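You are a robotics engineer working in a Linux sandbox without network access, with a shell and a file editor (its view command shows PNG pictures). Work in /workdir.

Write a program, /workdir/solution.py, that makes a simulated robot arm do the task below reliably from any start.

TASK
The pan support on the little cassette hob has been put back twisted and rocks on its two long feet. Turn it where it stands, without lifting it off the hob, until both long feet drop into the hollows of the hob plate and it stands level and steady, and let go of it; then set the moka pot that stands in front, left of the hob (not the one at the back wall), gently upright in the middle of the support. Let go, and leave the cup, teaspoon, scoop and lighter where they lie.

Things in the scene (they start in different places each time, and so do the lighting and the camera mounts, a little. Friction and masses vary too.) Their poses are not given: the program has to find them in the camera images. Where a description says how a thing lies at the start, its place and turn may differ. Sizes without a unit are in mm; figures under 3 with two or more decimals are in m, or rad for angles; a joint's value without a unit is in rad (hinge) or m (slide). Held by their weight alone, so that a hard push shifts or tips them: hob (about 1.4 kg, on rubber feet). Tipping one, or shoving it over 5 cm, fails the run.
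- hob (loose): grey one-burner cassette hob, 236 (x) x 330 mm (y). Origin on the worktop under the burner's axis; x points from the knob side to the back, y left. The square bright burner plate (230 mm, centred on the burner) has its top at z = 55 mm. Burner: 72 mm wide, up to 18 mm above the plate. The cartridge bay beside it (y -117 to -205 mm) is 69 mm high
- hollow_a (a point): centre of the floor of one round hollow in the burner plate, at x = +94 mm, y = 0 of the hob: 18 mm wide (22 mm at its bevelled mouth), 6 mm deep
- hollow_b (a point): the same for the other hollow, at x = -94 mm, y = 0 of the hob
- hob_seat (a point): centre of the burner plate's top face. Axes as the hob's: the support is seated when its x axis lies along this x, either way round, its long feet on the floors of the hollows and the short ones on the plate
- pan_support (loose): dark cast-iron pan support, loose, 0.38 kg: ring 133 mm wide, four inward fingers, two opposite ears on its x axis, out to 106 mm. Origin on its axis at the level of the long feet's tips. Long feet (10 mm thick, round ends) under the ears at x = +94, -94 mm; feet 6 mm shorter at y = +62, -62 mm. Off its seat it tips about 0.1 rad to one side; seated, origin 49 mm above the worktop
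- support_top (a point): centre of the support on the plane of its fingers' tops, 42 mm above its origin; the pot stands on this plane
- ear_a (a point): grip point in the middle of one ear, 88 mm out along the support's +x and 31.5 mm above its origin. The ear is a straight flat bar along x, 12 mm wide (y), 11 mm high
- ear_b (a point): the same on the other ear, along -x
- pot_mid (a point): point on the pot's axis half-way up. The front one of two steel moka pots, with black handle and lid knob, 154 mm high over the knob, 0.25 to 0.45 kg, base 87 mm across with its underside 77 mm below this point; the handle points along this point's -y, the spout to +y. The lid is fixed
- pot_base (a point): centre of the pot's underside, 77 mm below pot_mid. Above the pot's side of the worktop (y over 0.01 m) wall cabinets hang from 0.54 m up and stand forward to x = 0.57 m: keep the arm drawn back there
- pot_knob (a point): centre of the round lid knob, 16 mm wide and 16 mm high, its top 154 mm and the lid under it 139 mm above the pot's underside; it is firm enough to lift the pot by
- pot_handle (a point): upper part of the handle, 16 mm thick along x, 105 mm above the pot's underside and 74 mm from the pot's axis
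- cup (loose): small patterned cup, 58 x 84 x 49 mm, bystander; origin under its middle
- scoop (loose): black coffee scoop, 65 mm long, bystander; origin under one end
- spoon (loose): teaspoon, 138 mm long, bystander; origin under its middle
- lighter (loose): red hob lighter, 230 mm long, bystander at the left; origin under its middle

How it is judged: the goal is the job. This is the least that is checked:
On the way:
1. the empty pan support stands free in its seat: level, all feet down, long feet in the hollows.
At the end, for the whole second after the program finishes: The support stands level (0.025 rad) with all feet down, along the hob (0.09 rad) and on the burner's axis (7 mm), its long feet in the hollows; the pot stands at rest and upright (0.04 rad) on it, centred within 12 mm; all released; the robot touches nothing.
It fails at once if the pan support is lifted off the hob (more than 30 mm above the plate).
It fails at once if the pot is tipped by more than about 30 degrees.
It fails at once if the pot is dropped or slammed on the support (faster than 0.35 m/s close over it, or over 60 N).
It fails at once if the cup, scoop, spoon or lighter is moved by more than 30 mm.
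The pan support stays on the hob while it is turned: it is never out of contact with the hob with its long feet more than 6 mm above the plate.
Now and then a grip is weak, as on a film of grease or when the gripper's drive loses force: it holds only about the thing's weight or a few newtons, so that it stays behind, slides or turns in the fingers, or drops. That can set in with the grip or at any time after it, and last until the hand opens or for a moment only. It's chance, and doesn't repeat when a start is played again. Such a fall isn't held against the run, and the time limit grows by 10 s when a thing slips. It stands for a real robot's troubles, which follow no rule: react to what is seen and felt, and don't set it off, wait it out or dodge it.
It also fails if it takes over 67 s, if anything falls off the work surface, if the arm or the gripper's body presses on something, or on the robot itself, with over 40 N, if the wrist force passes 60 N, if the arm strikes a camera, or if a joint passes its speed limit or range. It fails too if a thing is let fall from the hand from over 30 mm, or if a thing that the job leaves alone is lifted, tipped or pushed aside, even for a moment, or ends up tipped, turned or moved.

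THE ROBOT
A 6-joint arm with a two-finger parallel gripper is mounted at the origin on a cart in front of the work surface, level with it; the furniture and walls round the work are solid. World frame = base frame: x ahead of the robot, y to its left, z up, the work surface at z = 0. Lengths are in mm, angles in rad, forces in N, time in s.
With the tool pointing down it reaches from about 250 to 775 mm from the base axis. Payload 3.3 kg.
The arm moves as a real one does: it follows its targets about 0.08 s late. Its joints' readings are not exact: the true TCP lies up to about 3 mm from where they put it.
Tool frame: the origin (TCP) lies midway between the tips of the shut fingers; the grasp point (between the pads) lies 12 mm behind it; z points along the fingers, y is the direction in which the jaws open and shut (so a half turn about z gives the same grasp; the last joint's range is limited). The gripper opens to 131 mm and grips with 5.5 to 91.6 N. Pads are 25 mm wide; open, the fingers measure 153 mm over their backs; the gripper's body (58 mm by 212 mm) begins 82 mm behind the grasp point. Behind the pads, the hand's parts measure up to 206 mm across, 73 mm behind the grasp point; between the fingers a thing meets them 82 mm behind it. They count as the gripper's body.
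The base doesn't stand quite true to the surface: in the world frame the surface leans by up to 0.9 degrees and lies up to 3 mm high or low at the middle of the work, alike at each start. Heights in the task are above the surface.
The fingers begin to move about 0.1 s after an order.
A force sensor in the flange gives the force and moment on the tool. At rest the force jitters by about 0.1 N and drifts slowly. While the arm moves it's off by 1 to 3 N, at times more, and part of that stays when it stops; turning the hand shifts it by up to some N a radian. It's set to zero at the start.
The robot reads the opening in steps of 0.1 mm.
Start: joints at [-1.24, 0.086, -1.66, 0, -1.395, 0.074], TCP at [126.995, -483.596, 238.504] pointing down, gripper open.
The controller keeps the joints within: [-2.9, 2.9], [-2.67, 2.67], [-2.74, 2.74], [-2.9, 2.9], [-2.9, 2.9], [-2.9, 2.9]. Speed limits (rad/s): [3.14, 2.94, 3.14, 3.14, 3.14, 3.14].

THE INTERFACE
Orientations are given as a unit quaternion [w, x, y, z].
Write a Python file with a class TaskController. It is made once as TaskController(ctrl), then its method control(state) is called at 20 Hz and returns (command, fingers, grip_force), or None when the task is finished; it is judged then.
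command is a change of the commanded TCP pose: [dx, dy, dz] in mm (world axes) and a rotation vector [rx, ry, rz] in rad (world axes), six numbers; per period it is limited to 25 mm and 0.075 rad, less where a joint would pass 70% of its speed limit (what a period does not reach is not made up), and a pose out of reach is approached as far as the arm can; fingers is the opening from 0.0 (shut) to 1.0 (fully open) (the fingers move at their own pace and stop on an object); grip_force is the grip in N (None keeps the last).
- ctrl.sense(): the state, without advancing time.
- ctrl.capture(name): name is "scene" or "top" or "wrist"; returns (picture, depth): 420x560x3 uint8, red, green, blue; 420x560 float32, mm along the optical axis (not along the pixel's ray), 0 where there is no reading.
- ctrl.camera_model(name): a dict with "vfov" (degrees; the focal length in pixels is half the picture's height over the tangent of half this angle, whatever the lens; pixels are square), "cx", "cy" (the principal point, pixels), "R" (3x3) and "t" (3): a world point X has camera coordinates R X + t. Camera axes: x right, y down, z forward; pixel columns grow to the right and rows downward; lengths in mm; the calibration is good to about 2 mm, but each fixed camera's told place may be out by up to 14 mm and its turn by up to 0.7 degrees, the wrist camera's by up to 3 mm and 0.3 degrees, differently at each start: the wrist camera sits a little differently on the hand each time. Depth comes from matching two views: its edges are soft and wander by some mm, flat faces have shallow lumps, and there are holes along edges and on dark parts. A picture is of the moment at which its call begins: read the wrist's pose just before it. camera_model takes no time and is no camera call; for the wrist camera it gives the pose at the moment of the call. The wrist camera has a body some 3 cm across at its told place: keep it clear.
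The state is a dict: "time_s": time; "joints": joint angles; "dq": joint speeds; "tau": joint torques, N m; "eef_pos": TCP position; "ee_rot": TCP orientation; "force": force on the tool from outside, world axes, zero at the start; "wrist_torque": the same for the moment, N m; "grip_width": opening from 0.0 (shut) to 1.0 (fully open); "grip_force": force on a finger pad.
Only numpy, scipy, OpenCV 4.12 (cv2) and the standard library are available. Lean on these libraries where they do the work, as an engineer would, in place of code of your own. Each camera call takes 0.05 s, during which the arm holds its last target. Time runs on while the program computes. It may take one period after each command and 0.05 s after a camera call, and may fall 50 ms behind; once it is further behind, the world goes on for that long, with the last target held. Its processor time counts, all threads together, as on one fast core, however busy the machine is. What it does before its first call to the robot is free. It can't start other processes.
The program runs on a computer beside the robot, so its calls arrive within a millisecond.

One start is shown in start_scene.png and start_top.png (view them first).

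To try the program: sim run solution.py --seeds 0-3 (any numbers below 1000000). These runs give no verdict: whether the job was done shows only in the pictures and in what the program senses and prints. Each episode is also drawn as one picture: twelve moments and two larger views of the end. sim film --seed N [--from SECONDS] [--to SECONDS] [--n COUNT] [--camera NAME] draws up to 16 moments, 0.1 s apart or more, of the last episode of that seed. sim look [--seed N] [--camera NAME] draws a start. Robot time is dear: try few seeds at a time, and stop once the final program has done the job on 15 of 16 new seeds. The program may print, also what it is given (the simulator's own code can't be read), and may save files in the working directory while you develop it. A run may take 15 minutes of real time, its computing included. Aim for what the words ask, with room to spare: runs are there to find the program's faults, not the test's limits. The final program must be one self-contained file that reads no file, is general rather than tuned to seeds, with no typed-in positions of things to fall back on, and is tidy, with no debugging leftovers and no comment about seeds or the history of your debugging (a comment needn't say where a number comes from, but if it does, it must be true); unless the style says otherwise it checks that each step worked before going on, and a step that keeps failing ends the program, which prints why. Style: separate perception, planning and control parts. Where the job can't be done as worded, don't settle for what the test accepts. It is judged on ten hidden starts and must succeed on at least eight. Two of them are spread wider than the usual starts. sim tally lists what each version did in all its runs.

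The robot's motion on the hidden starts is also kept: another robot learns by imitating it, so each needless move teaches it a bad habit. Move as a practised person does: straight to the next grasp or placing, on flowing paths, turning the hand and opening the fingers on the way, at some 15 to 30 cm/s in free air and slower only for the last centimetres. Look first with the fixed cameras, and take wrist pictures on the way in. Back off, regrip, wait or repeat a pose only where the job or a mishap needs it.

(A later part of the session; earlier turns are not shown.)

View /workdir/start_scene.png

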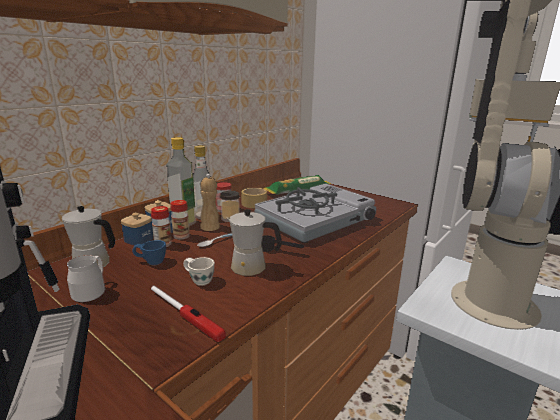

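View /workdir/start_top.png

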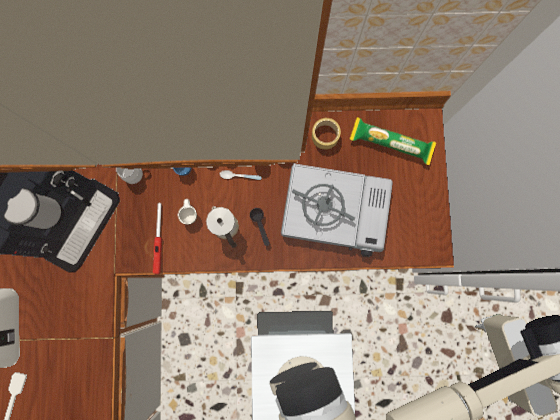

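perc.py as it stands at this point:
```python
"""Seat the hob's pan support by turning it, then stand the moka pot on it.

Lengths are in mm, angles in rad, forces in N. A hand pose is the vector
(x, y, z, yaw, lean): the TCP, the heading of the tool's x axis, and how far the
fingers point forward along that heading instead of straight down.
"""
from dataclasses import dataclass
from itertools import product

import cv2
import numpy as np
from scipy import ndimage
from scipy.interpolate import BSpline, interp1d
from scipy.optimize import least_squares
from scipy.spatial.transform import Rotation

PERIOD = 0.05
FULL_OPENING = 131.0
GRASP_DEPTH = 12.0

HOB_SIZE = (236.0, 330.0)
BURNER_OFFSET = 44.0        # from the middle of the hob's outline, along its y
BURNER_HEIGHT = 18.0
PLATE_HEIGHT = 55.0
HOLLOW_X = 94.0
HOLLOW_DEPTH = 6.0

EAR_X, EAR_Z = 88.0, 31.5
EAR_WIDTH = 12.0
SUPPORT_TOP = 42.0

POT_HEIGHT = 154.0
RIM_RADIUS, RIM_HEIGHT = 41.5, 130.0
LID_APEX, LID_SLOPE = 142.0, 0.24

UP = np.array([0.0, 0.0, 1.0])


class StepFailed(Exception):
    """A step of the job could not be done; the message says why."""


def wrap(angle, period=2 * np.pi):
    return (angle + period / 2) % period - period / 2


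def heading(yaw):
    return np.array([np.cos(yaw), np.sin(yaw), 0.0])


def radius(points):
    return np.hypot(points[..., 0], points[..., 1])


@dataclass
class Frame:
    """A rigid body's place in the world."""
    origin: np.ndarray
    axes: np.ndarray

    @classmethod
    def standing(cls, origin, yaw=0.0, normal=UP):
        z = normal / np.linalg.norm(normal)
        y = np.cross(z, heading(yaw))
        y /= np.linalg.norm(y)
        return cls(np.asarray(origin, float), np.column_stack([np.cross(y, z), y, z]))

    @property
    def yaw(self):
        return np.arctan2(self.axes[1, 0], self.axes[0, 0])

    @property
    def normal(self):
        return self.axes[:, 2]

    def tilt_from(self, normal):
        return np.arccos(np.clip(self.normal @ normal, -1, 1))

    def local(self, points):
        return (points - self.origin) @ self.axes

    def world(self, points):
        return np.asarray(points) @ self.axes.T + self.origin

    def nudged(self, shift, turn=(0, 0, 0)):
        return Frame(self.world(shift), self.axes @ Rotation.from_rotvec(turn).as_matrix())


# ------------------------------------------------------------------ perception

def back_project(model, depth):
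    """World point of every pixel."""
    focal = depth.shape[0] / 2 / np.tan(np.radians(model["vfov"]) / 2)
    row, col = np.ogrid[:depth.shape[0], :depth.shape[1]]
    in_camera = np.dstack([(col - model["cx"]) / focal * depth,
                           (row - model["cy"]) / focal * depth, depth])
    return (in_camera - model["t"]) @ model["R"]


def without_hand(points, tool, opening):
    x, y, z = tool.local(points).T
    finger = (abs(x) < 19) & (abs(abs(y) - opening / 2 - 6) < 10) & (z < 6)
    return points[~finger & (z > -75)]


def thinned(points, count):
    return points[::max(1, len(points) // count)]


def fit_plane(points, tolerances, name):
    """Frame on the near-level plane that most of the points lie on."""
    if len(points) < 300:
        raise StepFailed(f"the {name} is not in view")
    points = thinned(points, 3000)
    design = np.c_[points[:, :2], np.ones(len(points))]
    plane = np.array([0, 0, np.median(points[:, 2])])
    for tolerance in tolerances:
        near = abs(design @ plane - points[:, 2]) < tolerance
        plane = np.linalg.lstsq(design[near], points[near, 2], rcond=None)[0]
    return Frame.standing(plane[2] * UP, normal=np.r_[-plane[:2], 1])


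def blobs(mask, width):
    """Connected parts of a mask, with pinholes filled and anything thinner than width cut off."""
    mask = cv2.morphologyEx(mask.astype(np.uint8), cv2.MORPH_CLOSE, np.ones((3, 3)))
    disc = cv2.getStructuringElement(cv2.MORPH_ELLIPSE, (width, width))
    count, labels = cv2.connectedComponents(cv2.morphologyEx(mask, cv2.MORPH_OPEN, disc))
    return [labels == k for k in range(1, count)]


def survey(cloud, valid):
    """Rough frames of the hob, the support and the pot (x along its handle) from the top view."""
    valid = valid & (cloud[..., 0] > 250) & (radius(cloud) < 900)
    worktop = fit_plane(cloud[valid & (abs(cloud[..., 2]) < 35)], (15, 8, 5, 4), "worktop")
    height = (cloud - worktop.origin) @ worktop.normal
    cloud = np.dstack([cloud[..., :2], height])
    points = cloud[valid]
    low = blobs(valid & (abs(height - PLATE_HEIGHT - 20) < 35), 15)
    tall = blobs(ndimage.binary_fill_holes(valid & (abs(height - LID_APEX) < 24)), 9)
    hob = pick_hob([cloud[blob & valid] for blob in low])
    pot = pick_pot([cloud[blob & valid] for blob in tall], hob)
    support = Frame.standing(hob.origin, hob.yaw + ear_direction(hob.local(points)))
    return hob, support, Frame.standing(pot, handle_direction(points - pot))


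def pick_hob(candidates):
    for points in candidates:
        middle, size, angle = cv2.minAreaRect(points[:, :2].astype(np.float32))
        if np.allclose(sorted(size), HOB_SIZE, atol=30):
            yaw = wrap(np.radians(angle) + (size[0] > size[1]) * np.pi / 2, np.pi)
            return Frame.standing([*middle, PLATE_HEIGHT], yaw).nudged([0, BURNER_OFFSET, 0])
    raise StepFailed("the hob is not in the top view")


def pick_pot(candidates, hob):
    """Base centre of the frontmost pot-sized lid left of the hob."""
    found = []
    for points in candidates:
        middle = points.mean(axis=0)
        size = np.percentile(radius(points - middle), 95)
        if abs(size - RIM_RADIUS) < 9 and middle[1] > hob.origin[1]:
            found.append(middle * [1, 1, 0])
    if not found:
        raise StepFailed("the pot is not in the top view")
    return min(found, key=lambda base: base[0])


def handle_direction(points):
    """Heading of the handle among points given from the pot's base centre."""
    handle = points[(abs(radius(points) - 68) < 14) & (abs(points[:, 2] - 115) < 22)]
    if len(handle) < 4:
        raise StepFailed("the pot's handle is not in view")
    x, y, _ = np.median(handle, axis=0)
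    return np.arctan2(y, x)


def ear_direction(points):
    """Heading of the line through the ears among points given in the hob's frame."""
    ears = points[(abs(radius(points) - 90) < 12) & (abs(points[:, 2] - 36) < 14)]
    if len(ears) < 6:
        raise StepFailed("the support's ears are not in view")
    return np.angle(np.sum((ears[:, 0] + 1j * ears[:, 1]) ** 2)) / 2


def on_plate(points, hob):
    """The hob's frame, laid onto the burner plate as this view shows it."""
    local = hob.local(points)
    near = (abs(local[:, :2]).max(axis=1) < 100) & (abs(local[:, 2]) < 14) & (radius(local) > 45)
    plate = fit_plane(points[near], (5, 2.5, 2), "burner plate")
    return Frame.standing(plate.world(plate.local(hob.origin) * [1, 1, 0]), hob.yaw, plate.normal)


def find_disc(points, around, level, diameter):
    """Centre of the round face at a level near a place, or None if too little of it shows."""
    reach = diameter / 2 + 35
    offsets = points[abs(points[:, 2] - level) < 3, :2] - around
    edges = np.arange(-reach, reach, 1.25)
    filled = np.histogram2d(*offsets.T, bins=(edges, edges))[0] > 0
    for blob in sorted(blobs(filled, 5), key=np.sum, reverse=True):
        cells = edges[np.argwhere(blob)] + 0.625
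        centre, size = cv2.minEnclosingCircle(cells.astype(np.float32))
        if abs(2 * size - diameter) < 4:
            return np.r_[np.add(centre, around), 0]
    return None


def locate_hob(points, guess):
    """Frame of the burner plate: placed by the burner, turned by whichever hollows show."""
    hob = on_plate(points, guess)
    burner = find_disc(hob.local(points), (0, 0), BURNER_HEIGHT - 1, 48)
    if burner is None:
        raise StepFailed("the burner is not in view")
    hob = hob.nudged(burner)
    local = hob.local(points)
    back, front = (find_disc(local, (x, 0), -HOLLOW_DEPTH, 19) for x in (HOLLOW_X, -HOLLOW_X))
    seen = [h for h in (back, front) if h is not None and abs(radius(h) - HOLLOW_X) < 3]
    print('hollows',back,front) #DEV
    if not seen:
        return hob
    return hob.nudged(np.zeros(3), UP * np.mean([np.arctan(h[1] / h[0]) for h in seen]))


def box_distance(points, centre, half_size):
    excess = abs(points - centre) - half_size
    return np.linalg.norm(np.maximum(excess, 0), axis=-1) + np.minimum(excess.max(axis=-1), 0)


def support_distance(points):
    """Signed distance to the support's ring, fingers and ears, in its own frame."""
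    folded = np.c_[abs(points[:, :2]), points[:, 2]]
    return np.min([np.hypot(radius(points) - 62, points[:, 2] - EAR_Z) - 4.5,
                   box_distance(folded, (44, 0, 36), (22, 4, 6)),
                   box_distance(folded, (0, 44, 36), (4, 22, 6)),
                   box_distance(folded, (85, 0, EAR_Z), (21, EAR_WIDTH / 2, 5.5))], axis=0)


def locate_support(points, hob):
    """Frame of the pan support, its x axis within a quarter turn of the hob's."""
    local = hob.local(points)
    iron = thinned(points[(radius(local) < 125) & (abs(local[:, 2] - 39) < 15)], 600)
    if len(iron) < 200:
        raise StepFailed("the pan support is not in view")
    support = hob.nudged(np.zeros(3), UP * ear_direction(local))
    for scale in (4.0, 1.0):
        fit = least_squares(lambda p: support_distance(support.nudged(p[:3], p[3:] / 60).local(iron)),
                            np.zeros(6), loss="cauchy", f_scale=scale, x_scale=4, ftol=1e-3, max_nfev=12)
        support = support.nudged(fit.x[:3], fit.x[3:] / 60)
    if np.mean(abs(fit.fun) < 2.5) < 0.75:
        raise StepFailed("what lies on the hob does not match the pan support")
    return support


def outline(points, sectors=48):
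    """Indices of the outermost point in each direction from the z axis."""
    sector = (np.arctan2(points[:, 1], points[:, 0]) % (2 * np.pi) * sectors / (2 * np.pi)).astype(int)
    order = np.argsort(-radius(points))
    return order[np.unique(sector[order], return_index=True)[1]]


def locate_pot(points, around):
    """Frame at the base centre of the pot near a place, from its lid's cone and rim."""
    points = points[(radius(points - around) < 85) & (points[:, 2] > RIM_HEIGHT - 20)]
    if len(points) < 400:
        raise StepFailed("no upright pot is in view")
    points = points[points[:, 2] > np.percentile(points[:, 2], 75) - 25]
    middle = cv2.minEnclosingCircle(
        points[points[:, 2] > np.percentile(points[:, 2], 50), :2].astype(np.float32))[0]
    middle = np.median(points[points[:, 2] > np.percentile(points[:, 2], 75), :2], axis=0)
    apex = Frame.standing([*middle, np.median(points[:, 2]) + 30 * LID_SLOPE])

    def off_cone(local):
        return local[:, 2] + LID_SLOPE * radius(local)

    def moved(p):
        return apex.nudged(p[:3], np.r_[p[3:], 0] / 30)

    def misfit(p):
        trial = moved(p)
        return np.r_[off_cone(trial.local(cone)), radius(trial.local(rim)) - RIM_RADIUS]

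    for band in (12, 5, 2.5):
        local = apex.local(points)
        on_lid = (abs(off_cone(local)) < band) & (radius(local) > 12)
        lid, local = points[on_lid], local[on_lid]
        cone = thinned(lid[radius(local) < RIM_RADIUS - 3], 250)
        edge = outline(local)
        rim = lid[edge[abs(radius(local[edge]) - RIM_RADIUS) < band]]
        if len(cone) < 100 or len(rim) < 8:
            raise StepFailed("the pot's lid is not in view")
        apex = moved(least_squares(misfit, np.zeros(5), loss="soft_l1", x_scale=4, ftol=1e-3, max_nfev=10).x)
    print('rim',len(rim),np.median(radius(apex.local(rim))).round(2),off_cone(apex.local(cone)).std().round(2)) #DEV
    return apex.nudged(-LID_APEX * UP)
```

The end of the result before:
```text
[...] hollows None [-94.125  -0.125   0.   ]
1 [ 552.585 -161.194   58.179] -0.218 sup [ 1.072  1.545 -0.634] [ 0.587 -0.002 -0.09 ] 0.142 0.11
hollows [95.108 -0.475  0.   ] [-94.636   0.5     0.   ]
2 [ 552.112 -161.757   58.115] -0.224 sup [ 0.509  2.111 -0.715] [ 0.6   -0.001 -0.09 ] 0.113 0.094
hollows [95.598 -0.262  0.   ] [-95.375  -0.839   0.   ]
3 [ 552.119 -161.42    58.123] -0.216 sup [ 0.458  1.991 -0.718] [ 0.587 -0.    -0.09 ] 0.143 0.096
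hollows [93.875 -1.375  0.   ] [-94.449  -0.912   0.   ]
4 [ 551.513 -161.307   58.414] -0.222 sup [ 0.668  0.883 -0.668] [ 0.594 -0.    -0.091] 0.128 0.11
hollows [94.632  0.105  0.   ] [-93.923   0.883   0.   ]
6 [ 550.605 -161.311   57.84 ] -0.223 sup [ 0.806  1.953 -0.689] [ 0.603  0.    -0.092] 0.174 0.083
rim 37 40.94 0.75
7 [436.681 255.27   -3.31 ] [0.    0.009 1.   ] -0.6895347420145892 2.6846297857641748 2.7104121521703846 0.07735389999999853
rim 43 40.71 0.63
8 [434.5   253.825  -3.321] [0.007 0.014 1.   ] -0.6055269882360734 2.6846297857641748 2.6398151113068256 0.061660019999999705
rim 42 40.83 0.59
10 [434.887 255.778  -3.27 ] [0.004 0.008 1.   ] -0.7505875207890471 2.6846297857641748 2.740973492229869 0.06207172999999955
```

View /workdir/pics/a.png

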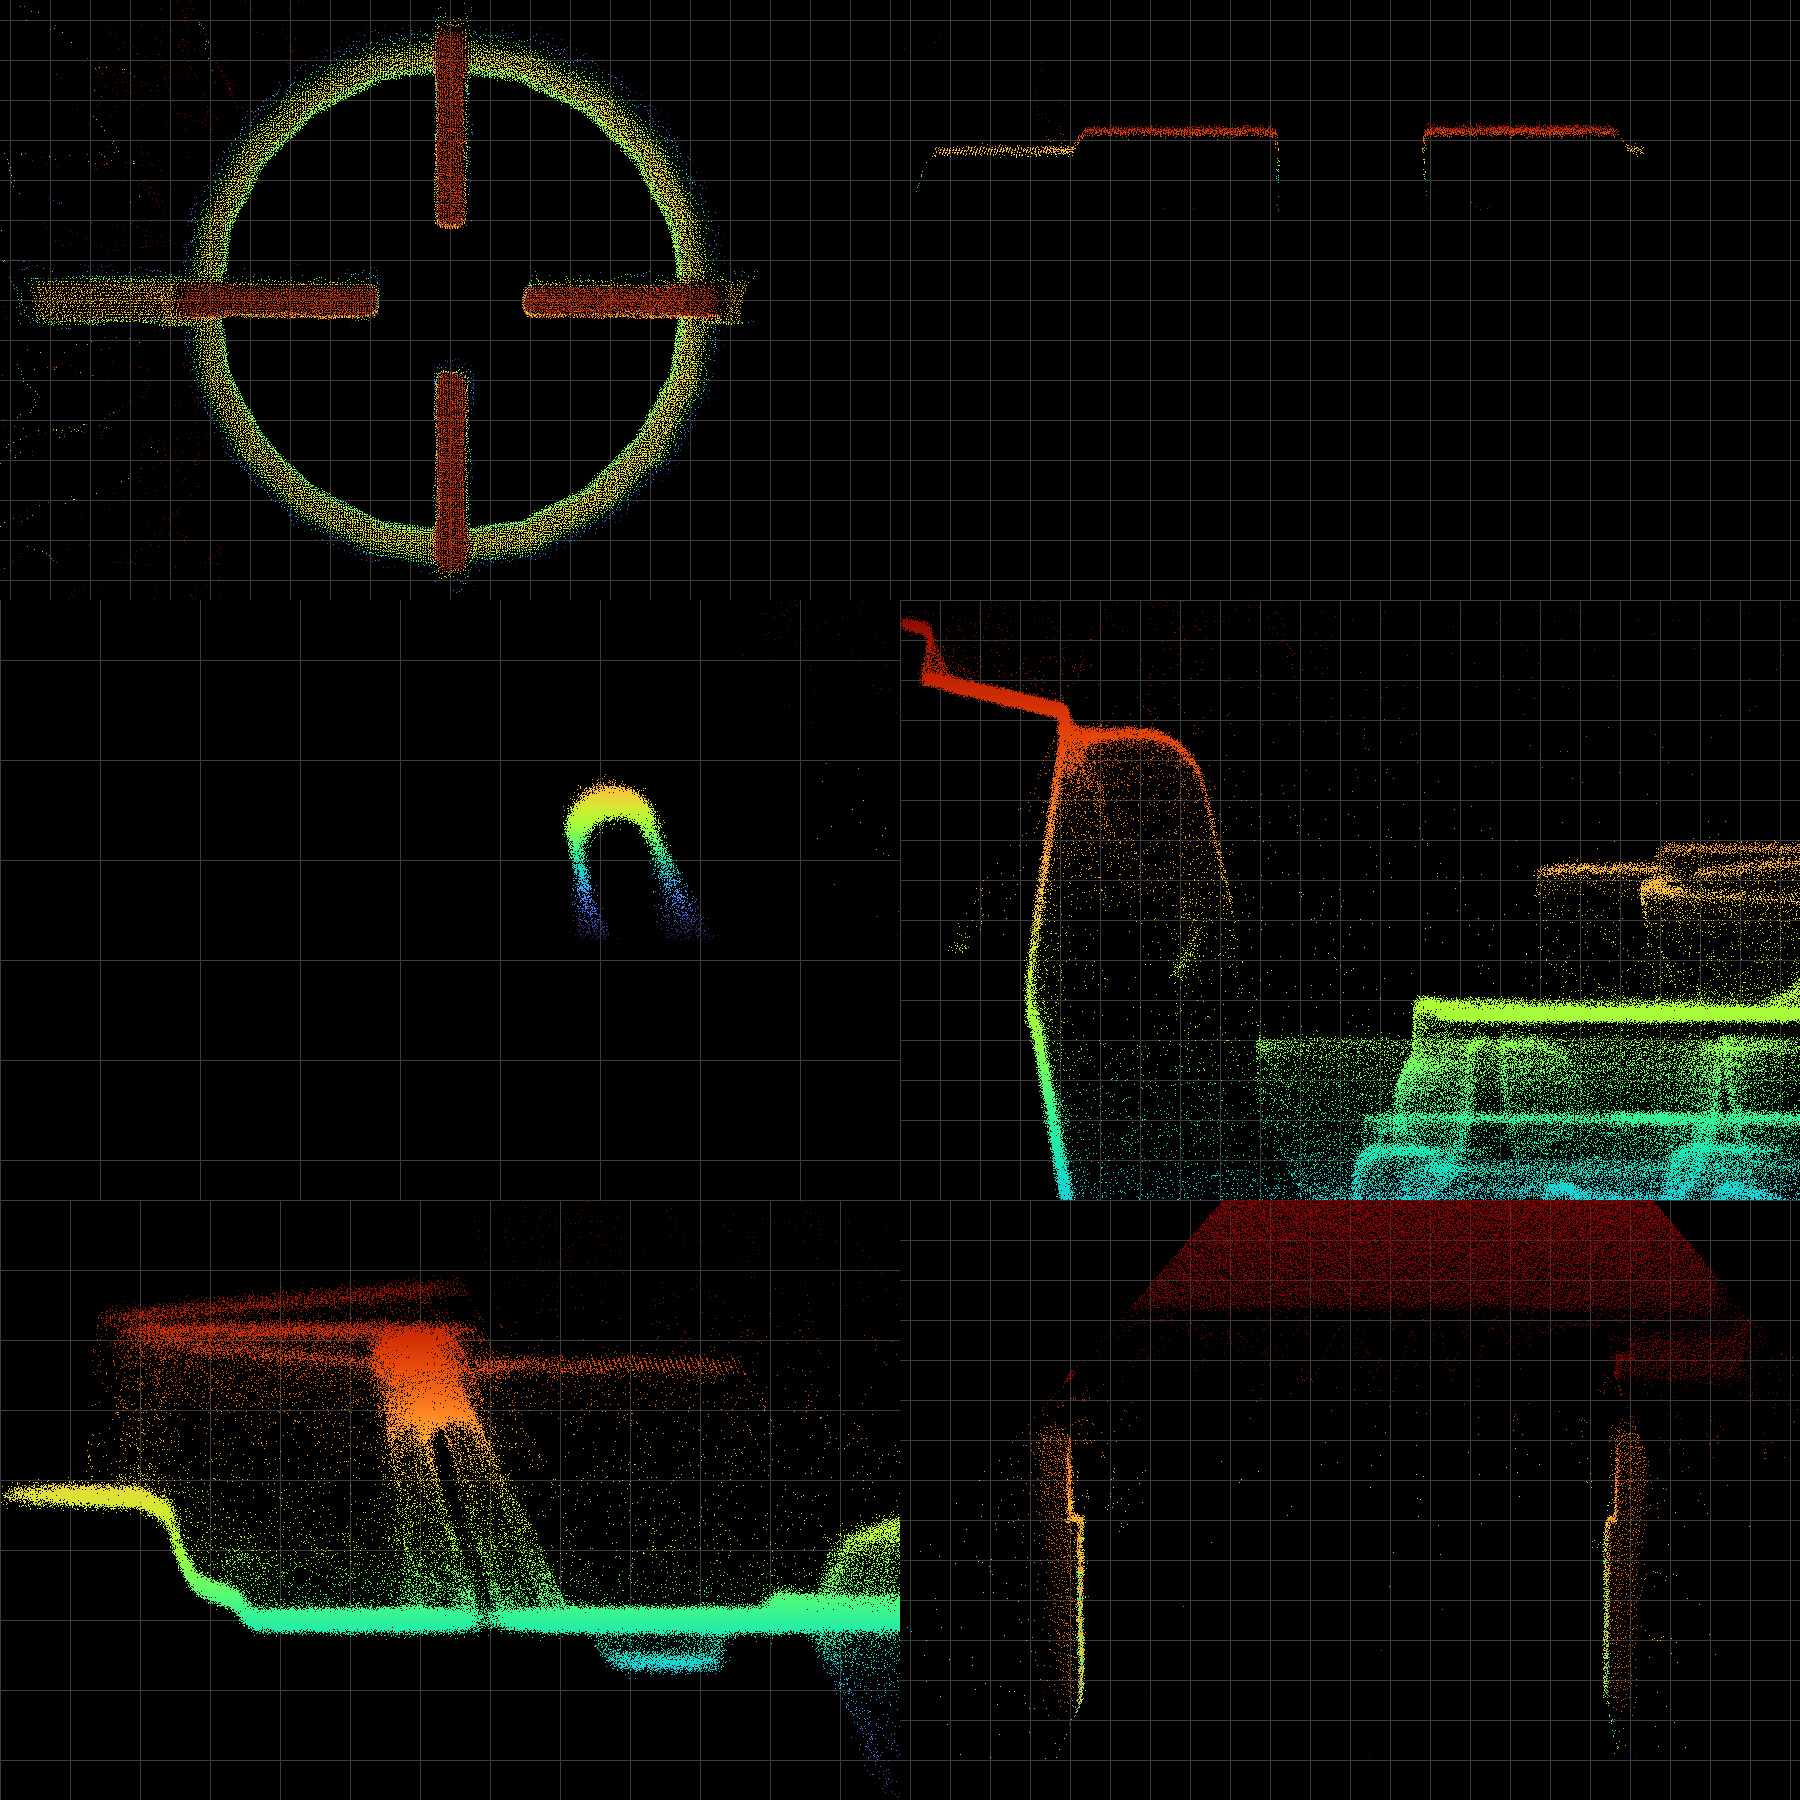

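```bash
cd /workdir; cat >> v.py <<'E'
for d in D:
    h0,s0,p0=survey(back_project(d[0][2],d[0][4]),d[0][4]>0)
    for i in (8,10):
        P=pts(d[i]);p=locate_pot(P,p0.origin);L=P-p.origin;hd=handle_direction(L);L=L[(L[:,2]>129)&(L[:,2]<135)&(radius(L)<44)];L=L[outline(L,180)]
        a=np.arctan2(L[:,1],L[:,0])-hd;r=radius(L)-radius(L).mean();print('H',[(n,abs(c).round(2),(np.degrees(np.angle(c))/n).round(1)) for n in (8,10,12) for c in [np.mean(r*np.exp(1j*n*a))]])
E
OMP_NUM_THREADS=1 OPENBLAS_NUM_THREADS=1 python3 v.py | grep -E '^(H|2|8|\[)'
```

```text
[(array([ 528., -175.,   55.]), 0.04), (array([ 528., -175.,   55.]), 0.86), (array([481., 199.,   0.]), -1.4)] 0.046
[(array([ 533., -173.,   55.]), 0.01), (array([ 533., -173.,   55.]), 0.85), (array([482., 198.,   0.]), -1.42)] 0.032
[(array([ 562., -159.,   55.]), -0.22), (array([ 562., -159.,   55.]), 0.39), (array([448., 260.,   0.]), 2.68)] 0.029
[(array([ 561., -160.,   55.]), -0.21), (array([ 561., -160.,   55.]), 0.4), (array([448., 259.,   0.]), 2.63)] 0.033
[(array([ 559., -182.,   55.]), -0.26), (array([ 559., -182.,   55.]), -1.3), (array([448., 322.,   0.]), 1.84)] 0.031
[(array([ 558., -183.,   55.]), -0.26), (array([ 558., -183.,   55.]), -1.3), (array([448., 322.,   0.]), 1.85)] 0.034
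[(array([549., -57.,  55.]), 0.21), (array([549., -57.,  55.]), 1.59), (array([433., 170.,   0.]), -1.28)] 0.032
[(array([548., -59.,  55.]), 0.22), (array([548., -59.,  55.]), 1.6), (array([433., 169.,   0.]), -1.25)] 0.037
[(array([ 536., -117.,   55.]), -0.12), (array([ 536., -117.,   55.]), 0.43), (array([463., 263.,   0.]), 2.91)] 0.035
[(array([ 534., -116.,   55.]), -0.11), (array([ 534., -116.,   55.]), 0.44), (array([463., 263.,   0.]), 2.86)] 0.033
[(array([ 540., -173.,   55.]), -0.22), (array([ 540., -173.,   55.]), 0.63), (array([444., 278.,   0.]), -1.69)] 0.034
[(array([ 543., -174.,   55.]), -0.23), (array([ 543., -174.,   55.]), 0.63), (array([445., 277.,   0.]), -1.68)] 0.033
[(array([ 519., -173.,   55.]), -0.08), (array([ 519., -173.,   55.]), 1.14), (array([472., 201.,   0.]), 0.76)] 0.032
[(array([ 517., -174.,   55.]), -0.07), (array([ 517., -174.,   55.]), 1.14), (array([473., 201.,   0.]), 0.79)] 0.032
[(array([ 558., -133.,   55.]), -0.15), (array([ 558., -133.,   55.]), -0.99), (array([436., 276.,   0.]), -2.85)] 0.033
[(array([ 557., -132.,   55.]), -0.16), (array([ 557., -132.,   55.]), -1.0), (array([437., 275.,   0.]), -2.85)] 0.033
2 [554.621 -73.188  58.821] 0.212 sup [-1.819 -0.326 -0.799] [ 1.372  0.001 -0.092] 0.035 0.022
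8 [440.173 151.847  -0.886] [0.004 0.005 1.   ] -0.8850886636340787 -1.28113121101209 -1.2456799260482616 0.013225480000000012
2 [ 554.473 -177.772   58.848] -0.254 sup [ 2.309  3.289 -0.659] [-1.065  0.001  0.09 ] 0.037 0.023
8 [437.372 321.215  -2.875] [0.009 0.004 1.   ] -0.4983750444328557 1.8410736257248315 1.8149689646708544 0.012193239999999994
2 [ 552.112 -161.757   58.115] -0.224 sup [ 0.509  2.111 -0.715] [ 0.6   -0.001 -0.09 ] 0.038 0.021
8 [434.5   253.825  -3.321] [0.007 0.014 1.   ] -0.6055269882360734 2.6846297857641748 2.6398151113068256 0.012349509999999952
H [(8, np.float64(0.12), np.float64(-4.6)), (10, np.float64(0.07), np.float64(0.7)), (12, np.float64(0.31), np.float64(-1.6))]
H [(8, np.float64(0.13), np.float64(1.9)), (10, np.float64(0.03), np.float64(4.9)), (12, np.float64(0.36), np.float64(-1.1))]
H [(8, np.float64(0.09), np.float64(-2.9)), (10, np.float64(0.02), np.float64(11.6)), (12, np.float64(0.37), np.float64(2.3))]
H [(8, np.float64(0.06), np.float64(0.8)), (10, np.float64(0.04), np.float64(8.2)), (12, np.float64(0.33), np.float64(6.5))]
H [(8, np.float64(0.14), np.float64(-0.9)), (10, np.float64(0.12), np.float64(-6.7)), (12, np.float64(0.29), np.float64(3.7))]
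H [(8, np.float64(0.07), np.float64(-3.0)), (10, np.float64(0.04), np.float64(5.7)), (12, np.float64(0.3), np.float64(-2.2))]
```

```bash
cd /workdir; python3 - <<'E'
s=open('perc.py').read()
import re
s=''.join(l for l in s.splitlines(True) if '#DEV' not in l)
s=s.replace("RIM_RADIUS, RIM_HEIGHT = 41.5, 130.0\nLID_APEX, LID_SLOPE = 142.0, 0.24","RIM_RADIUS, RIM_HEIGHT = 40.8, 131.0\nLID_APEX, LID_SLOPE = 141.3, 0.24")
s=s.replace("""    middle = cv2.minEnclosingCircle(
        points[points[:, 2] > np.percentile(points[:, 2], 50), :2].astype(np.float32))[0]
""","")
s=s.replace("- 62, points[:, 2] - EAR_Z) - 4.5","- 61.3, points[:, 2] - 30.7) - 4.5").replace("(44, 0, 36), (22, 4, 6)","(43, 0, 36), (25, 4.3, 6)").replace("(0, 44, 36), (4, 22, 6)","(0, 43, 36), (4.3, 25, 6)")
s=s.replace("if abs(2 * size - diameter) < 4:","if abs(2 * size - diameter) < 4 and len(cells) * 1.25 ** 2 > 0.75 * np.pi * size ** 2:")
s=s.replace("import BSpline, interp1d","import interp1d")
s=s.replace('''    hob = on_plate(points, guess)
''','''    hob = on_plate(thinned(points, 10000), guess)
''')
s+='''

def is_seated(support, hob):
    offset = hob.local(support.origin)
    return (radius(offset) < 6 and abs(offset[2] + HOLLOW_DEPTH) < 1.5
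            and support.tilt_from(hob.normal) < 0.02 and abs(wrap(support.yaw - hob.yaw, np.pi)) < 0.08)


# -------------------------------------------------------------------- planning

SPEED, ACCELERATION = 280.0, 700.0
TURN_LEVER = 215.0          # a turn of one radian takes as long as this much travel

CABINET_CORNER = np.array([570.0, 10.0, 540.0])     # it fills all that is greater in x, y and z
CABINET_MARGIN = 22.0
WRIST_BEHIND_TCP, WRIST_RADIUS = 340.0, 45.0
WRIST_SPAN = (-45.0, 125.0)                          # the wrist motor juts out to the arm's left

RIM_IN_HAND = 42.0          # the rim is held this far up the pads, so it has room to slide
CARRY_CLEARANCE = 25.0
LANDING_GAP = 3.0


def hand_rotation(poses):
    yaw, lean = poses[..., 3], poses[..., 4]
    return Rotation.from_euler("ZYX", np.stack([yaw, -lean, np.full_like(yaw, np.pi)], axis=-1))


def hand_frame(pose):
    return Frame(pose[:3], hand_rotation(pose).as_matrix())


def at_height(pose, z):
    return np.r_[pose[:2], z, pose[3:]]


def raised(pose, dz):
    return at_height(pose, pose[2] + dz)


def cabinet_clearance(poses):
    """Least gap between the arm's wrist, taken as a cylinder, and the wall cabinet."""
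    poses = np.atleast_2d(poses)
    fingers = hand_rotation(poses).apply(UP)
    wrist = poses[:, :3] - WRIST_BEHIND_TCP * fingers
    forearm = np.c_[wrist[:, :2] / radius(wrist)[:, None], np.full(len(poses), -0.25)]
    left = np.cross(forearm, fingers)
    left /= np.linalg.norm(left, axis=1, keepdims=True)
    basis = np.stack([left, fingers, np.cross(left, fingers)], axis=1)
    along, around = np.meshgrid(np.linspace(*WRIST_SPAN, 12), np.linspace(0, 2 * np.pi, 17))
    hull = np.c_[along.ravel(), WRIST_RADIUS * np.cos(around.ravel()), WRIST_RADIUS * np.sin(around.ravel())]
    return (CABINET_CORNER - wrist[:, None] - hull @ basis).max(axis=-1).min()


def drawn_back(pose):
    """The pose, moved towards the robot as far as the cabinet requires."""
    while cabinet_clearance(pose) < CABINET_MARGIN + 5:
        pose = pose - [5, 0, 0, 0, 0]
    return pose


def rounded(waypoints, cuts=()):
    """Dense curve along waypoints; each corner is rounded over (before, after) millimetres."""
    u = np.linspace(0, 1, 25)[:, None]
    pieces, last = [], waypoints[0]
    for corner, following, (before, after) in zip(waypoints[1:], waypoints[2:], cuts):
        back, ahead = last - corner, following - corner
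        entry = corner + back * np.clip(before / (np.linalg.norm(back[:3]) + 1e-6), 0, 1)
        share = 1 if following is waypoints[-1] else 0.5
        leave = corner + ahead * np.clip(after / (np.linalg.norm(ahead[:3]) + 1e-6), 0, share)
        pieces += [last + u * (entry - last), (1 - u) ** 2 * entry + 2 * u * (1 - u) * corner + u ** 2 * leave]
        last = leave
    return np.vstack(pieces + [last + u * (waypoints[-1] - last)])


def timed(curve, top_speed=SPEED, braking=300.0):
    """One pose per control period along a curve, from rest to rest, slowing in the bends."""
    steps = np.diff(curve, axis=0)
    length = np.maximum(np.linalg.norm(steps[:, :3], axis=1), TURN_LEVER * np.linalg.norm(steps[:, 3:], axis=1))
    moves = length > 1e-3
    if moves.sum() < 2:
        return curve[-1:]
    curve, steps, length = curve[np.r_[True, moves]], steps[moves], length[moves]
    bend = np.linalg.norm(np.diff(steps[:, :3] / length[:, None], axis=0), axis=1) * 2 / (length[1:] + length[:-1])
    squared = np.r_[0, np.minimum(top_speed ** 2, ACCELERATION / (bend + 1e-9)), 0]
    run = np.r_[0, np.cumsum(length)]
    squared = np.minimum.accumulate(squared - 2 * ACCELERATION * run) + 2 * ACCELERATION * run
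    squared = np.minimum.accumulate((squared + 2 * braking * run)[::-1])[::-1] - 2 * braking * run
    speed = np.sqrt(np.maximum(squared, 0))
    time = np.r_[0, np.cumsum(2 * length / (speed[1:] + speed[:-1]))]
    ticks = np.linspace(0, time[-1], int(np.ceil(time[-1] / PERIOD)) + 1)[1:]
    return interp1d(run, curve, axis=0)(np.clip(CubicHermiteSpline(time, run, speed)(ticks), 0, run[-1]))


def steered(path, goal, share):
    """The path, bent to end at a new goal within the first share of its time."""
    u = np.minimum(np.arange(1, len(path) + 1) / (share * len(path)), 1)[:, None]
    return path + (3 * u ** 2 - 2 * u ** 3) * (goal - path[-1])


def ear_grasp(centre, yaw, hob):
    """Hand pose on the near ear of a support standing level on its long feet, camera to the middle."""
    feet = hob.world(hob.local(centre) * [1, 1, 0])
    return np.r_[Frame.standing(feet, yaw, hob.normal).world([-EAR_X, 0, EAR_Z - GRASP_DEPTH]), yaw, 0]


def path_to_ear(start, grasp):
    """Come in as high as the cabinet allows, for the widest view of the hob."""
    for height in (145, 120, 95, 75, 65, 55, 48):
        above = raised(grasp, height)
        midway = at_height((start + above) / 2, above[2])
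        curve = rounded([start, midway, above, grasp], [(120, 100), (160, height - 40)])
        if cabinet_clearance(curve[::3]) > CABINET_MARGIN:
            return timed(curve)
    raise StepFailed("the cabinet bars the way to the support's ear")


def turning_path(support, hob):
    """Swing the ear round the support's axis, easing that axis onto the burner's."""
    poses = [ear_grasp(support.origin + u * (hob.origin - support.origin),
                       support.yaw + u * wrap(hob.yaw - support.yaw), hob) for u in np.linspace(0, 1, 30)]
    return timed(np.array(poses), top_speed=220, braking=200)


def seating_pose(tool, support, hob, z):
    """Hand pose that brings the support, as it lies in the hand, over its seat."""
    turn = wrap(hob.yaw - support.yaw)
    position = hob.origin + Rotation.from_rotvec(turn * UP).apply(tool.origin - support.origin)
    return np.r_[position[:2], z, tool.yaw + turn, 0]


def pot_grasp(base, yaw, lean):
    """Hand pose with the pads on either side of the pot's rim."""
    pose = np.r_[base + RIM_HEIGHT * UP, yaw, lean]
    return np.r_[hand_frame(pose).world(RIM_IN_HAND * UP), yaw, lean]


def choose_pot_grip(pot, target):
    """(yaw at the pot, yaw at the support, lean): pads on two flats of the twelve-sided
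    body, clear of handle and spout, with the least turning that keeps clear of the cabinet."""
    yaws = wrap(pot.yaw + np.radians([-45, -15, 15, 45]), np.pi)
    options = [(yaw, yaw * keep, lean) for yaw, keep, lean in product(yaws, (1, 0), (0, 0.1, 0.18, 0.26, 0.34))]
    options.sort(key=lambda o: abs(o[0]) + abs(o[0] - o[1]) + 6 * o[2])
    for pick_yaw, place_yaw, lean in options:
        line = np.linspace(pot_grasp(pot.origin, pick_yaw, lean), pot_grasp(target, place_yaw, lean), 10)
        line[:, 2] = target[2] + POT_HEIGHT
        if cabinet_clearance(line) > CABINET_MARGIN + 8:
            return pick_yaw, place_yaw, lean
    raise StepFailed("the cabinet bars every way of carrying the pot")


def path_to_pot(start, grasp):
    """Up, across above the lid's knob, and down on both sides of the pot."""
    over_rim = grasp[2] + RIM_IN_HAND + 12
    top = max(over_rim + 60, start[2])
    waypoints = [start, drawn_back(at_height(start, top)), at_height(grasp, top), grasp]
    return timed(rounded(waypoints, [(top - start[2] - 40, 90), (110, top - over_rim)]))


def placing_pose(hold, target, yaw):
    """Hand pose that holds the pot upright just over the target; hold is its frame in the tool's."""
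    pose = np.r_[0, 0, 0, yaw, np.arctan2(hold.normal[0], -hold.normal[2])]
    pose[:3] = target + LANDING_GAP * UP - hand_rotation(pose).apply(hold.origin)
    return pose


def carrying_path(start, place):
    top = max(place[2] + CARRY_CLEARANCE, start[2])
    waypoints = [start, at_height(start, top), at_height(place, top), place]
    return timed(rounded(waypoints, [(min(65, top - start[2]), 75), (50, CARRY_CLEARANCE - 6)]), braking=400)


# --------------------------------------------------------------------- control

ATTEMPTS = 4
EAR_OPENING, EAR_GRIP = 48.0, 30.0
POT_GRIP, TIGHT_GRIP = 50.0, 85.0
PRESS = 2.5                 # keeps the feet on the plate while the support is turned
COMPLIANCE = 0.03           # mm per period and newton
BUMP_FORCE = 25.0


class Arm:
    """Plays planned paths. Methods that take time are generators of robot commands."""

    def __init__(self, ctrl):
        self.ctrl = ctrl
        self.state = ctrl.sense()
        self.commanded = self.tool
        self.pose = np.r_[self.tool.origin, self.tool.yaw, 0]
        self.path = np.empty((0, 5))
        self.opening, self.grip = FULL_OPENING, EAR_GRIP

    @property
    def tool(self):
        rotation = Rotation.from_quat(np.roll(self.state["ee_rot"], -1))
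        return Frame(np.array(self.state["eef_pos"]), rotation.as_matrix())

    @property
    def width(self):
        return self.state["grip_width"] * FULL_OPENING

    @property
    def force(self):
        return np.array(self.state["force"])

    @property
    def to_go(self):
        """Level distance to the end of the path."""
        return radius(self.path[-1] - self.pose)

    def look_from_top(self):
        model = self.ctrl.camera_model("top")
        depth = self.ctrl.capture("top")[1]
        return back_project(model, depth), depth > 0

    def look(self, around, reach):
        """Points the wrist camera sees near a place; the state is left at the picture's moment."""
        self.state = self.ctrl.sense()
        model = self.ctrl.camera_model("wrist")
        depth = self.ctrl.capture("wrist")[1]
        cloud = back_project(model, depth)
        near = (depth > 0) & (abs(cloud[..., 0] - around[0]) < reach) & (abs(cloud[..., 1] - around[1]) < reach)
        return without_hand(cloud[near], self.tool, self.width)

    def command(self, pose):
        """The robot command that moves the target to a pose."""
        previous, self.commanded, self.pose = self.commanded, hand_frame(pose), pose
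        turn = Rotation.from_matrix(self.commanded.axes @ previous.axes.T).as_rotvec()
        return np.r_[self.commanded.origin - previous.origin, turn], self.opening / FULL_OPENING, self.grip

    def next_pose(self):
        pose, self.path = self.path[0], self.path[1:]
        return pose

    def steer(self, goal, share):
        if len(self.path) < 4:
            self.path = timed(rounded([self.pose, goal]))
        else:
            self.path = steered(self.path, goal, share)

    def follow(self, until=lambda: False):
        """Go on along the path; on meeting something, give way and fail."""
        free, passed = self.force, [self.pose]
        while len(self.path) and not until():
            yield self.command(self.next_pose())
            passed.append(self.pose)
            if np.linalg.norm(self.force - free) > BUMP_FORCE:
                for pose in passed[-2:-8:-1]:
                    yield self.command(pose)
                raise StepFailed("the hand met something on its way")

    def move(self, goal, speed=SPEED):
        self.path = timed(rounded([self.pose, goal]), speed)
        yield from self.follow()

    def close(self, grip):
        """Shut the fingers until they stop."""
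        self.opening, self.grip = 0.0, grip
        widths = []
        while len(widths) < 50 and (len(widths) < 5 or widths[-3] - widths[-1] > 0.3):
            yield self.command(self.pose)
            widths.append(self.width)

    def release(self, opening):
        """Open the fingers until they are clear of what they held."""
        self.opening = opening
        clear = min(self.width + 12, opening - 2)
        for _ in range(40):
            if self.width >= clear:
                return
            yield self.command(self.pose)
        raise StepFailed("the fingers do not open")

    def slide_down_into_seat(self, free):
        """One period's change of height that keeps a light press on the plate."""
        return np.clip(COMPLIANCE * (self.force[2] - free[2] - PRESS), -0.5, 0.5)

    def touch_down(self, free, threshold, travel, speed):
        """Sink until the upward force exceeds its free value by threshold; tells whether it did."""
        for _ in range(int(travel / (speed * PERIOD))):
            if self.force[2] - free[2] > threshold:
                yield self.command(at_height(self.pose, max(self.pose[2], self.tool.origin[2])))
                return True
            yield self.command(raised(self.pose, -speed * PERIOD))
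        return False


class TaskController:
    def __init__(self, ctrl):
        self.arm = Arm(ctrl)
        self.hob = self.support = self.pot = None
        self.pick_yaw = self.place_yaw = self.lean = None
        self.commands = self.job()

    def control(self, state):
        self.arm.state = state
        try:
            return next(self.commands, None)
        except StepFailed as reason:
            print(f"Stopped: {reason}.")
            return None

    @property
    def pot_target(self):
        return self.support.world(SUPPORT_TOP * UP)

    def job(self):
        self.hob, self.support, self.pot = survey(*self.arm.look_from_top())
        yield from self.approach_support()
        yield from self.persist(self.seat_support, self.return_to_support, "the support would not seat")
        yield from self.persist(self.move_pot, self.return_to_pot, "the pot could not be set on the support")
        print("Done: the support is seated and the pot stands on it.")

    @staticmethod
    def persist(step, recover, complaint):
        for attempt in range(ATTEMPTS):
            if attempt:
                yield from recover()
            try:
                return (yield from step())
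            except StepFailed as reason:
                print(f"Attempt {attempt + 1} failed: {reason}.")
        raise StepFailed(complaint)

    def see_hob(self):
        points = self.arm.look(self.hob.origin, 135)
        self.hob = locate_hob(points, self.hob)
        self.support = locate_support(points, self.hob)

    def see_pot(self, around):
        return locate_pot(self.arm.look(around, 85), around)

    def ear_pose(self):
        return ear_grasp(self.support.origin, self.support.yaw, self.hob)

    def approach_support(self):
        arm = self.arm
        arm.opening = EAR_OPENING
        arm.path = path_to_ear(arm.pose, self.ear_pose())
        yield from arm.follow(until=lambda: arm.to_go < 22)
        self.see_hob()
        arm.steer(self.ear_pose(), 0.55)

    def seat_support(self):
        arm = self.arm
        yield from arm.follow()
        free = arm.force
        yield from arm.close(EAR_GRIP)
        if abs(arm.width - EAR_WIDTH) > 5:
            raise StepFailed("the fingers missed the ear")
        yield from self.turn_support(free)
        yield from arm.release(EAR_OPENING)

        clear = arm.pose[2] + 55
        self.head_for_pot(self.hob.world((SUPPORT_TOP - HOLLOW_DEPTH) * UP))
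        yield from arm.follow(until=lambda: arm.pose[2] > clear)
        self.see_hob()
        if not is_seated(self.support, self.hob):
            raise StepFailed("the support's feet are not down in the hollows")

    def turn_support(self, free):
        arm = self.arm
        arm.path = turning_path(self.support, self.hob)
        lift, checked = 0.0, False
        while len(arm.path):
            if not checked and abs(arm.path[-1, 3] - arm.pose[3]) < 0.25:
                self.see_hob()
                arm.steer(seating_pose(arm.tool, self.support, self.hob, arm.path[-1, 2]), 0.6)
                checked = True
            if np.linalg.norm(arm.force - free) > BUMP_FORCE:
                raise StepFailed("the support jams")
            lift += arm.slide_down_into_seat(free)
            yield arm.command(raised(arm.next_pose(), lift))
        yield from arm.touch_down(free, 5, HOLLOW_DEPTH + 3, 12)

    def return_to_support(self):
        arm = self.arm
        yield from arm.release(EAR_OPENING)
        yield from arm.move(at_height(arm.pose, self.hob.origin[2] + 78))
        self.see_hob()
        grasp = self.ear_pose()
        arm.path = timed(rounded([arm.pose, at_height(grasp, arm.pose[2]), grasp], [(30, 20)]))

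    def head_for_pot(self, target):
        self.pick_yaw, self.place_yaw, self.lean = choose_pot_grip(self.pot, target)
        self.arm.path = path_to_pot(self.arm.pose, pot_grasp(self.pot.origin, self.pick_yaw, self.lean))

    def move_pot(self):
        arm = self.arm
        arm.opening = 118
        yield from arm.follow(until=lambda: arm.to_go < 25)
        self.pot = Frame.standing(self.see_pot(self.pot.origin).world(LID_APEX * UP) - LID_APEX * self.hob.normal, self.pot.yaw, self.hob.normal)
        arm.steer(pot_grasp(self.pot.origin, self.pick_yaw, self.lean), 0.45)
        yield from arm.follow()
        yield from arm.close(POT_GRIP)
        free = arm.force
        if abs(arm.width - 2 * RIM_RADIUS) > 8:
            raise StepFailed("the fingers missed the pot's rim")
        tool = arm.tool
        hold = Frame(tool.local(self.pot.origin) * [1, 0, 1], tool.axes.T @ self.pot.axes)
        z0 = arm.pose[2]
        arm.path = carrying_path(arm.pose, placing_pose(hold, self.pot_target, self.place_yaw))
        for until in (lambda: arm.pose[2] > z0 + 30, lambda: arm.to_go < 200, lambda: arm.to_go < 25):
            yield from arm.follow(until)
            seen = self.see_pot(arm.tool.origin)
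            print('hold', arm.tool.local(seen.origin) - hold.origin, arm.tool.axes.T @ seen.normal - hold.normal)
        yield from arm.follow()
        yield from arm.touch_down(free, 0, 12, 10)
        yield from arm.release(118)
        yield from arm.move(raised(arm.pose, 85))
        seen = self.see_pot(self.pot_target)
        print('final', self.support.local(seen.origin), seen.tilt_from(self.hob.normal))

    def return_to_pot(self):
        raise StepFailed("x")
        yield
'''
s=s.replace("import interp1d","import CubicHermiteSpline, interp1d")
open('solution.py','w').write(s)
E
cat > hook.py <<'E'

import time as _t, pickle as _p
np.set_printoptions(suppress=True,linewidth=170,precision=3)
_TC=TaskController
class TaskController(_TC):
    def __init__(s,c):
        super().__init__(c); s.log=[]; s.pics=[]; s.id=None
        lk=s.arm.look
        def look(*a):
            P=lk(*a); s.pics.append((s.arm.state,a,P)); return P
        s.arm.look=look
    def see_hob(s):
        super().see_hob(); h,u=s.hob,s.support
        print('%.2f hob'%s.arm.state['time_s'],h.origin.round(1),'%.3f'%h.yaw,'sup',h.local(u.origin).round(1),Rotation.from_matrix(h.axes.T@u.axes).as_euler('ZYX'))
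    def control(s,st):
        r=super().control(st)
        if s.id is None and s.hob is not None: s.id='%d_%d'%(s.hob.origin[0],-s.hob.origin[1]); print('id',s.id,'pot',s.pot.origin.round(),round(s.pot.yaw,2))
        g=s.commands; n=[]
        while g is not None and hasattr(g,'gi_code'): n.append(g.gi_code.co_name); g=g.gi_yieldfrom
        s.log.append((st,s.arm.pose.copy(),'/'.join(n[-2:])))
        if r is None:
            print('grip',np.array([s.pick_yaw,s.place_yaw,s.lean],float),'cab %.0f'%cabinet_clearance(np.array([l[1] for l in s.log[::2]])))
            _p.dump((s.log,s.pics),open('data/r_%s.pkl'%s.id,'wb'))
        return r
E
cat > tr.py <<'E'
import pickle,sys,numpy as np
L,_=pickle.load(open('data/r_%s.pkl'%sys.argv[1],'rb')); a,b,k=map(float,sys.argv[2:5])
for st,p,n in L[::int(k)]:
    if a<=st['time_s']<=b: print('%5.2f'%st['time_s'],' '.join('%6.1f'%v for v in p[:3]),'%5.2f |'%p[3],' '.join('%5.1f'%v for v in st['eef_pos']-p[:3]),'| F',' '.join('%5.1f'%v for v in st['force']),'| w %5.1f %4.1f'%(st['grip_width']*131,st['grip_force']),n)
E
cat > dev.sh <<'E'
cat solution.py hook.py $2 > dev.py; sim run dev.py --seeds $1 | sed 's/peaks (.*limit)//'
E
sh dev.sh 2; python3 tr.py $(ls data | grep r_ | sed 's/r_//;s/.pkl//') 0 30 1
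```

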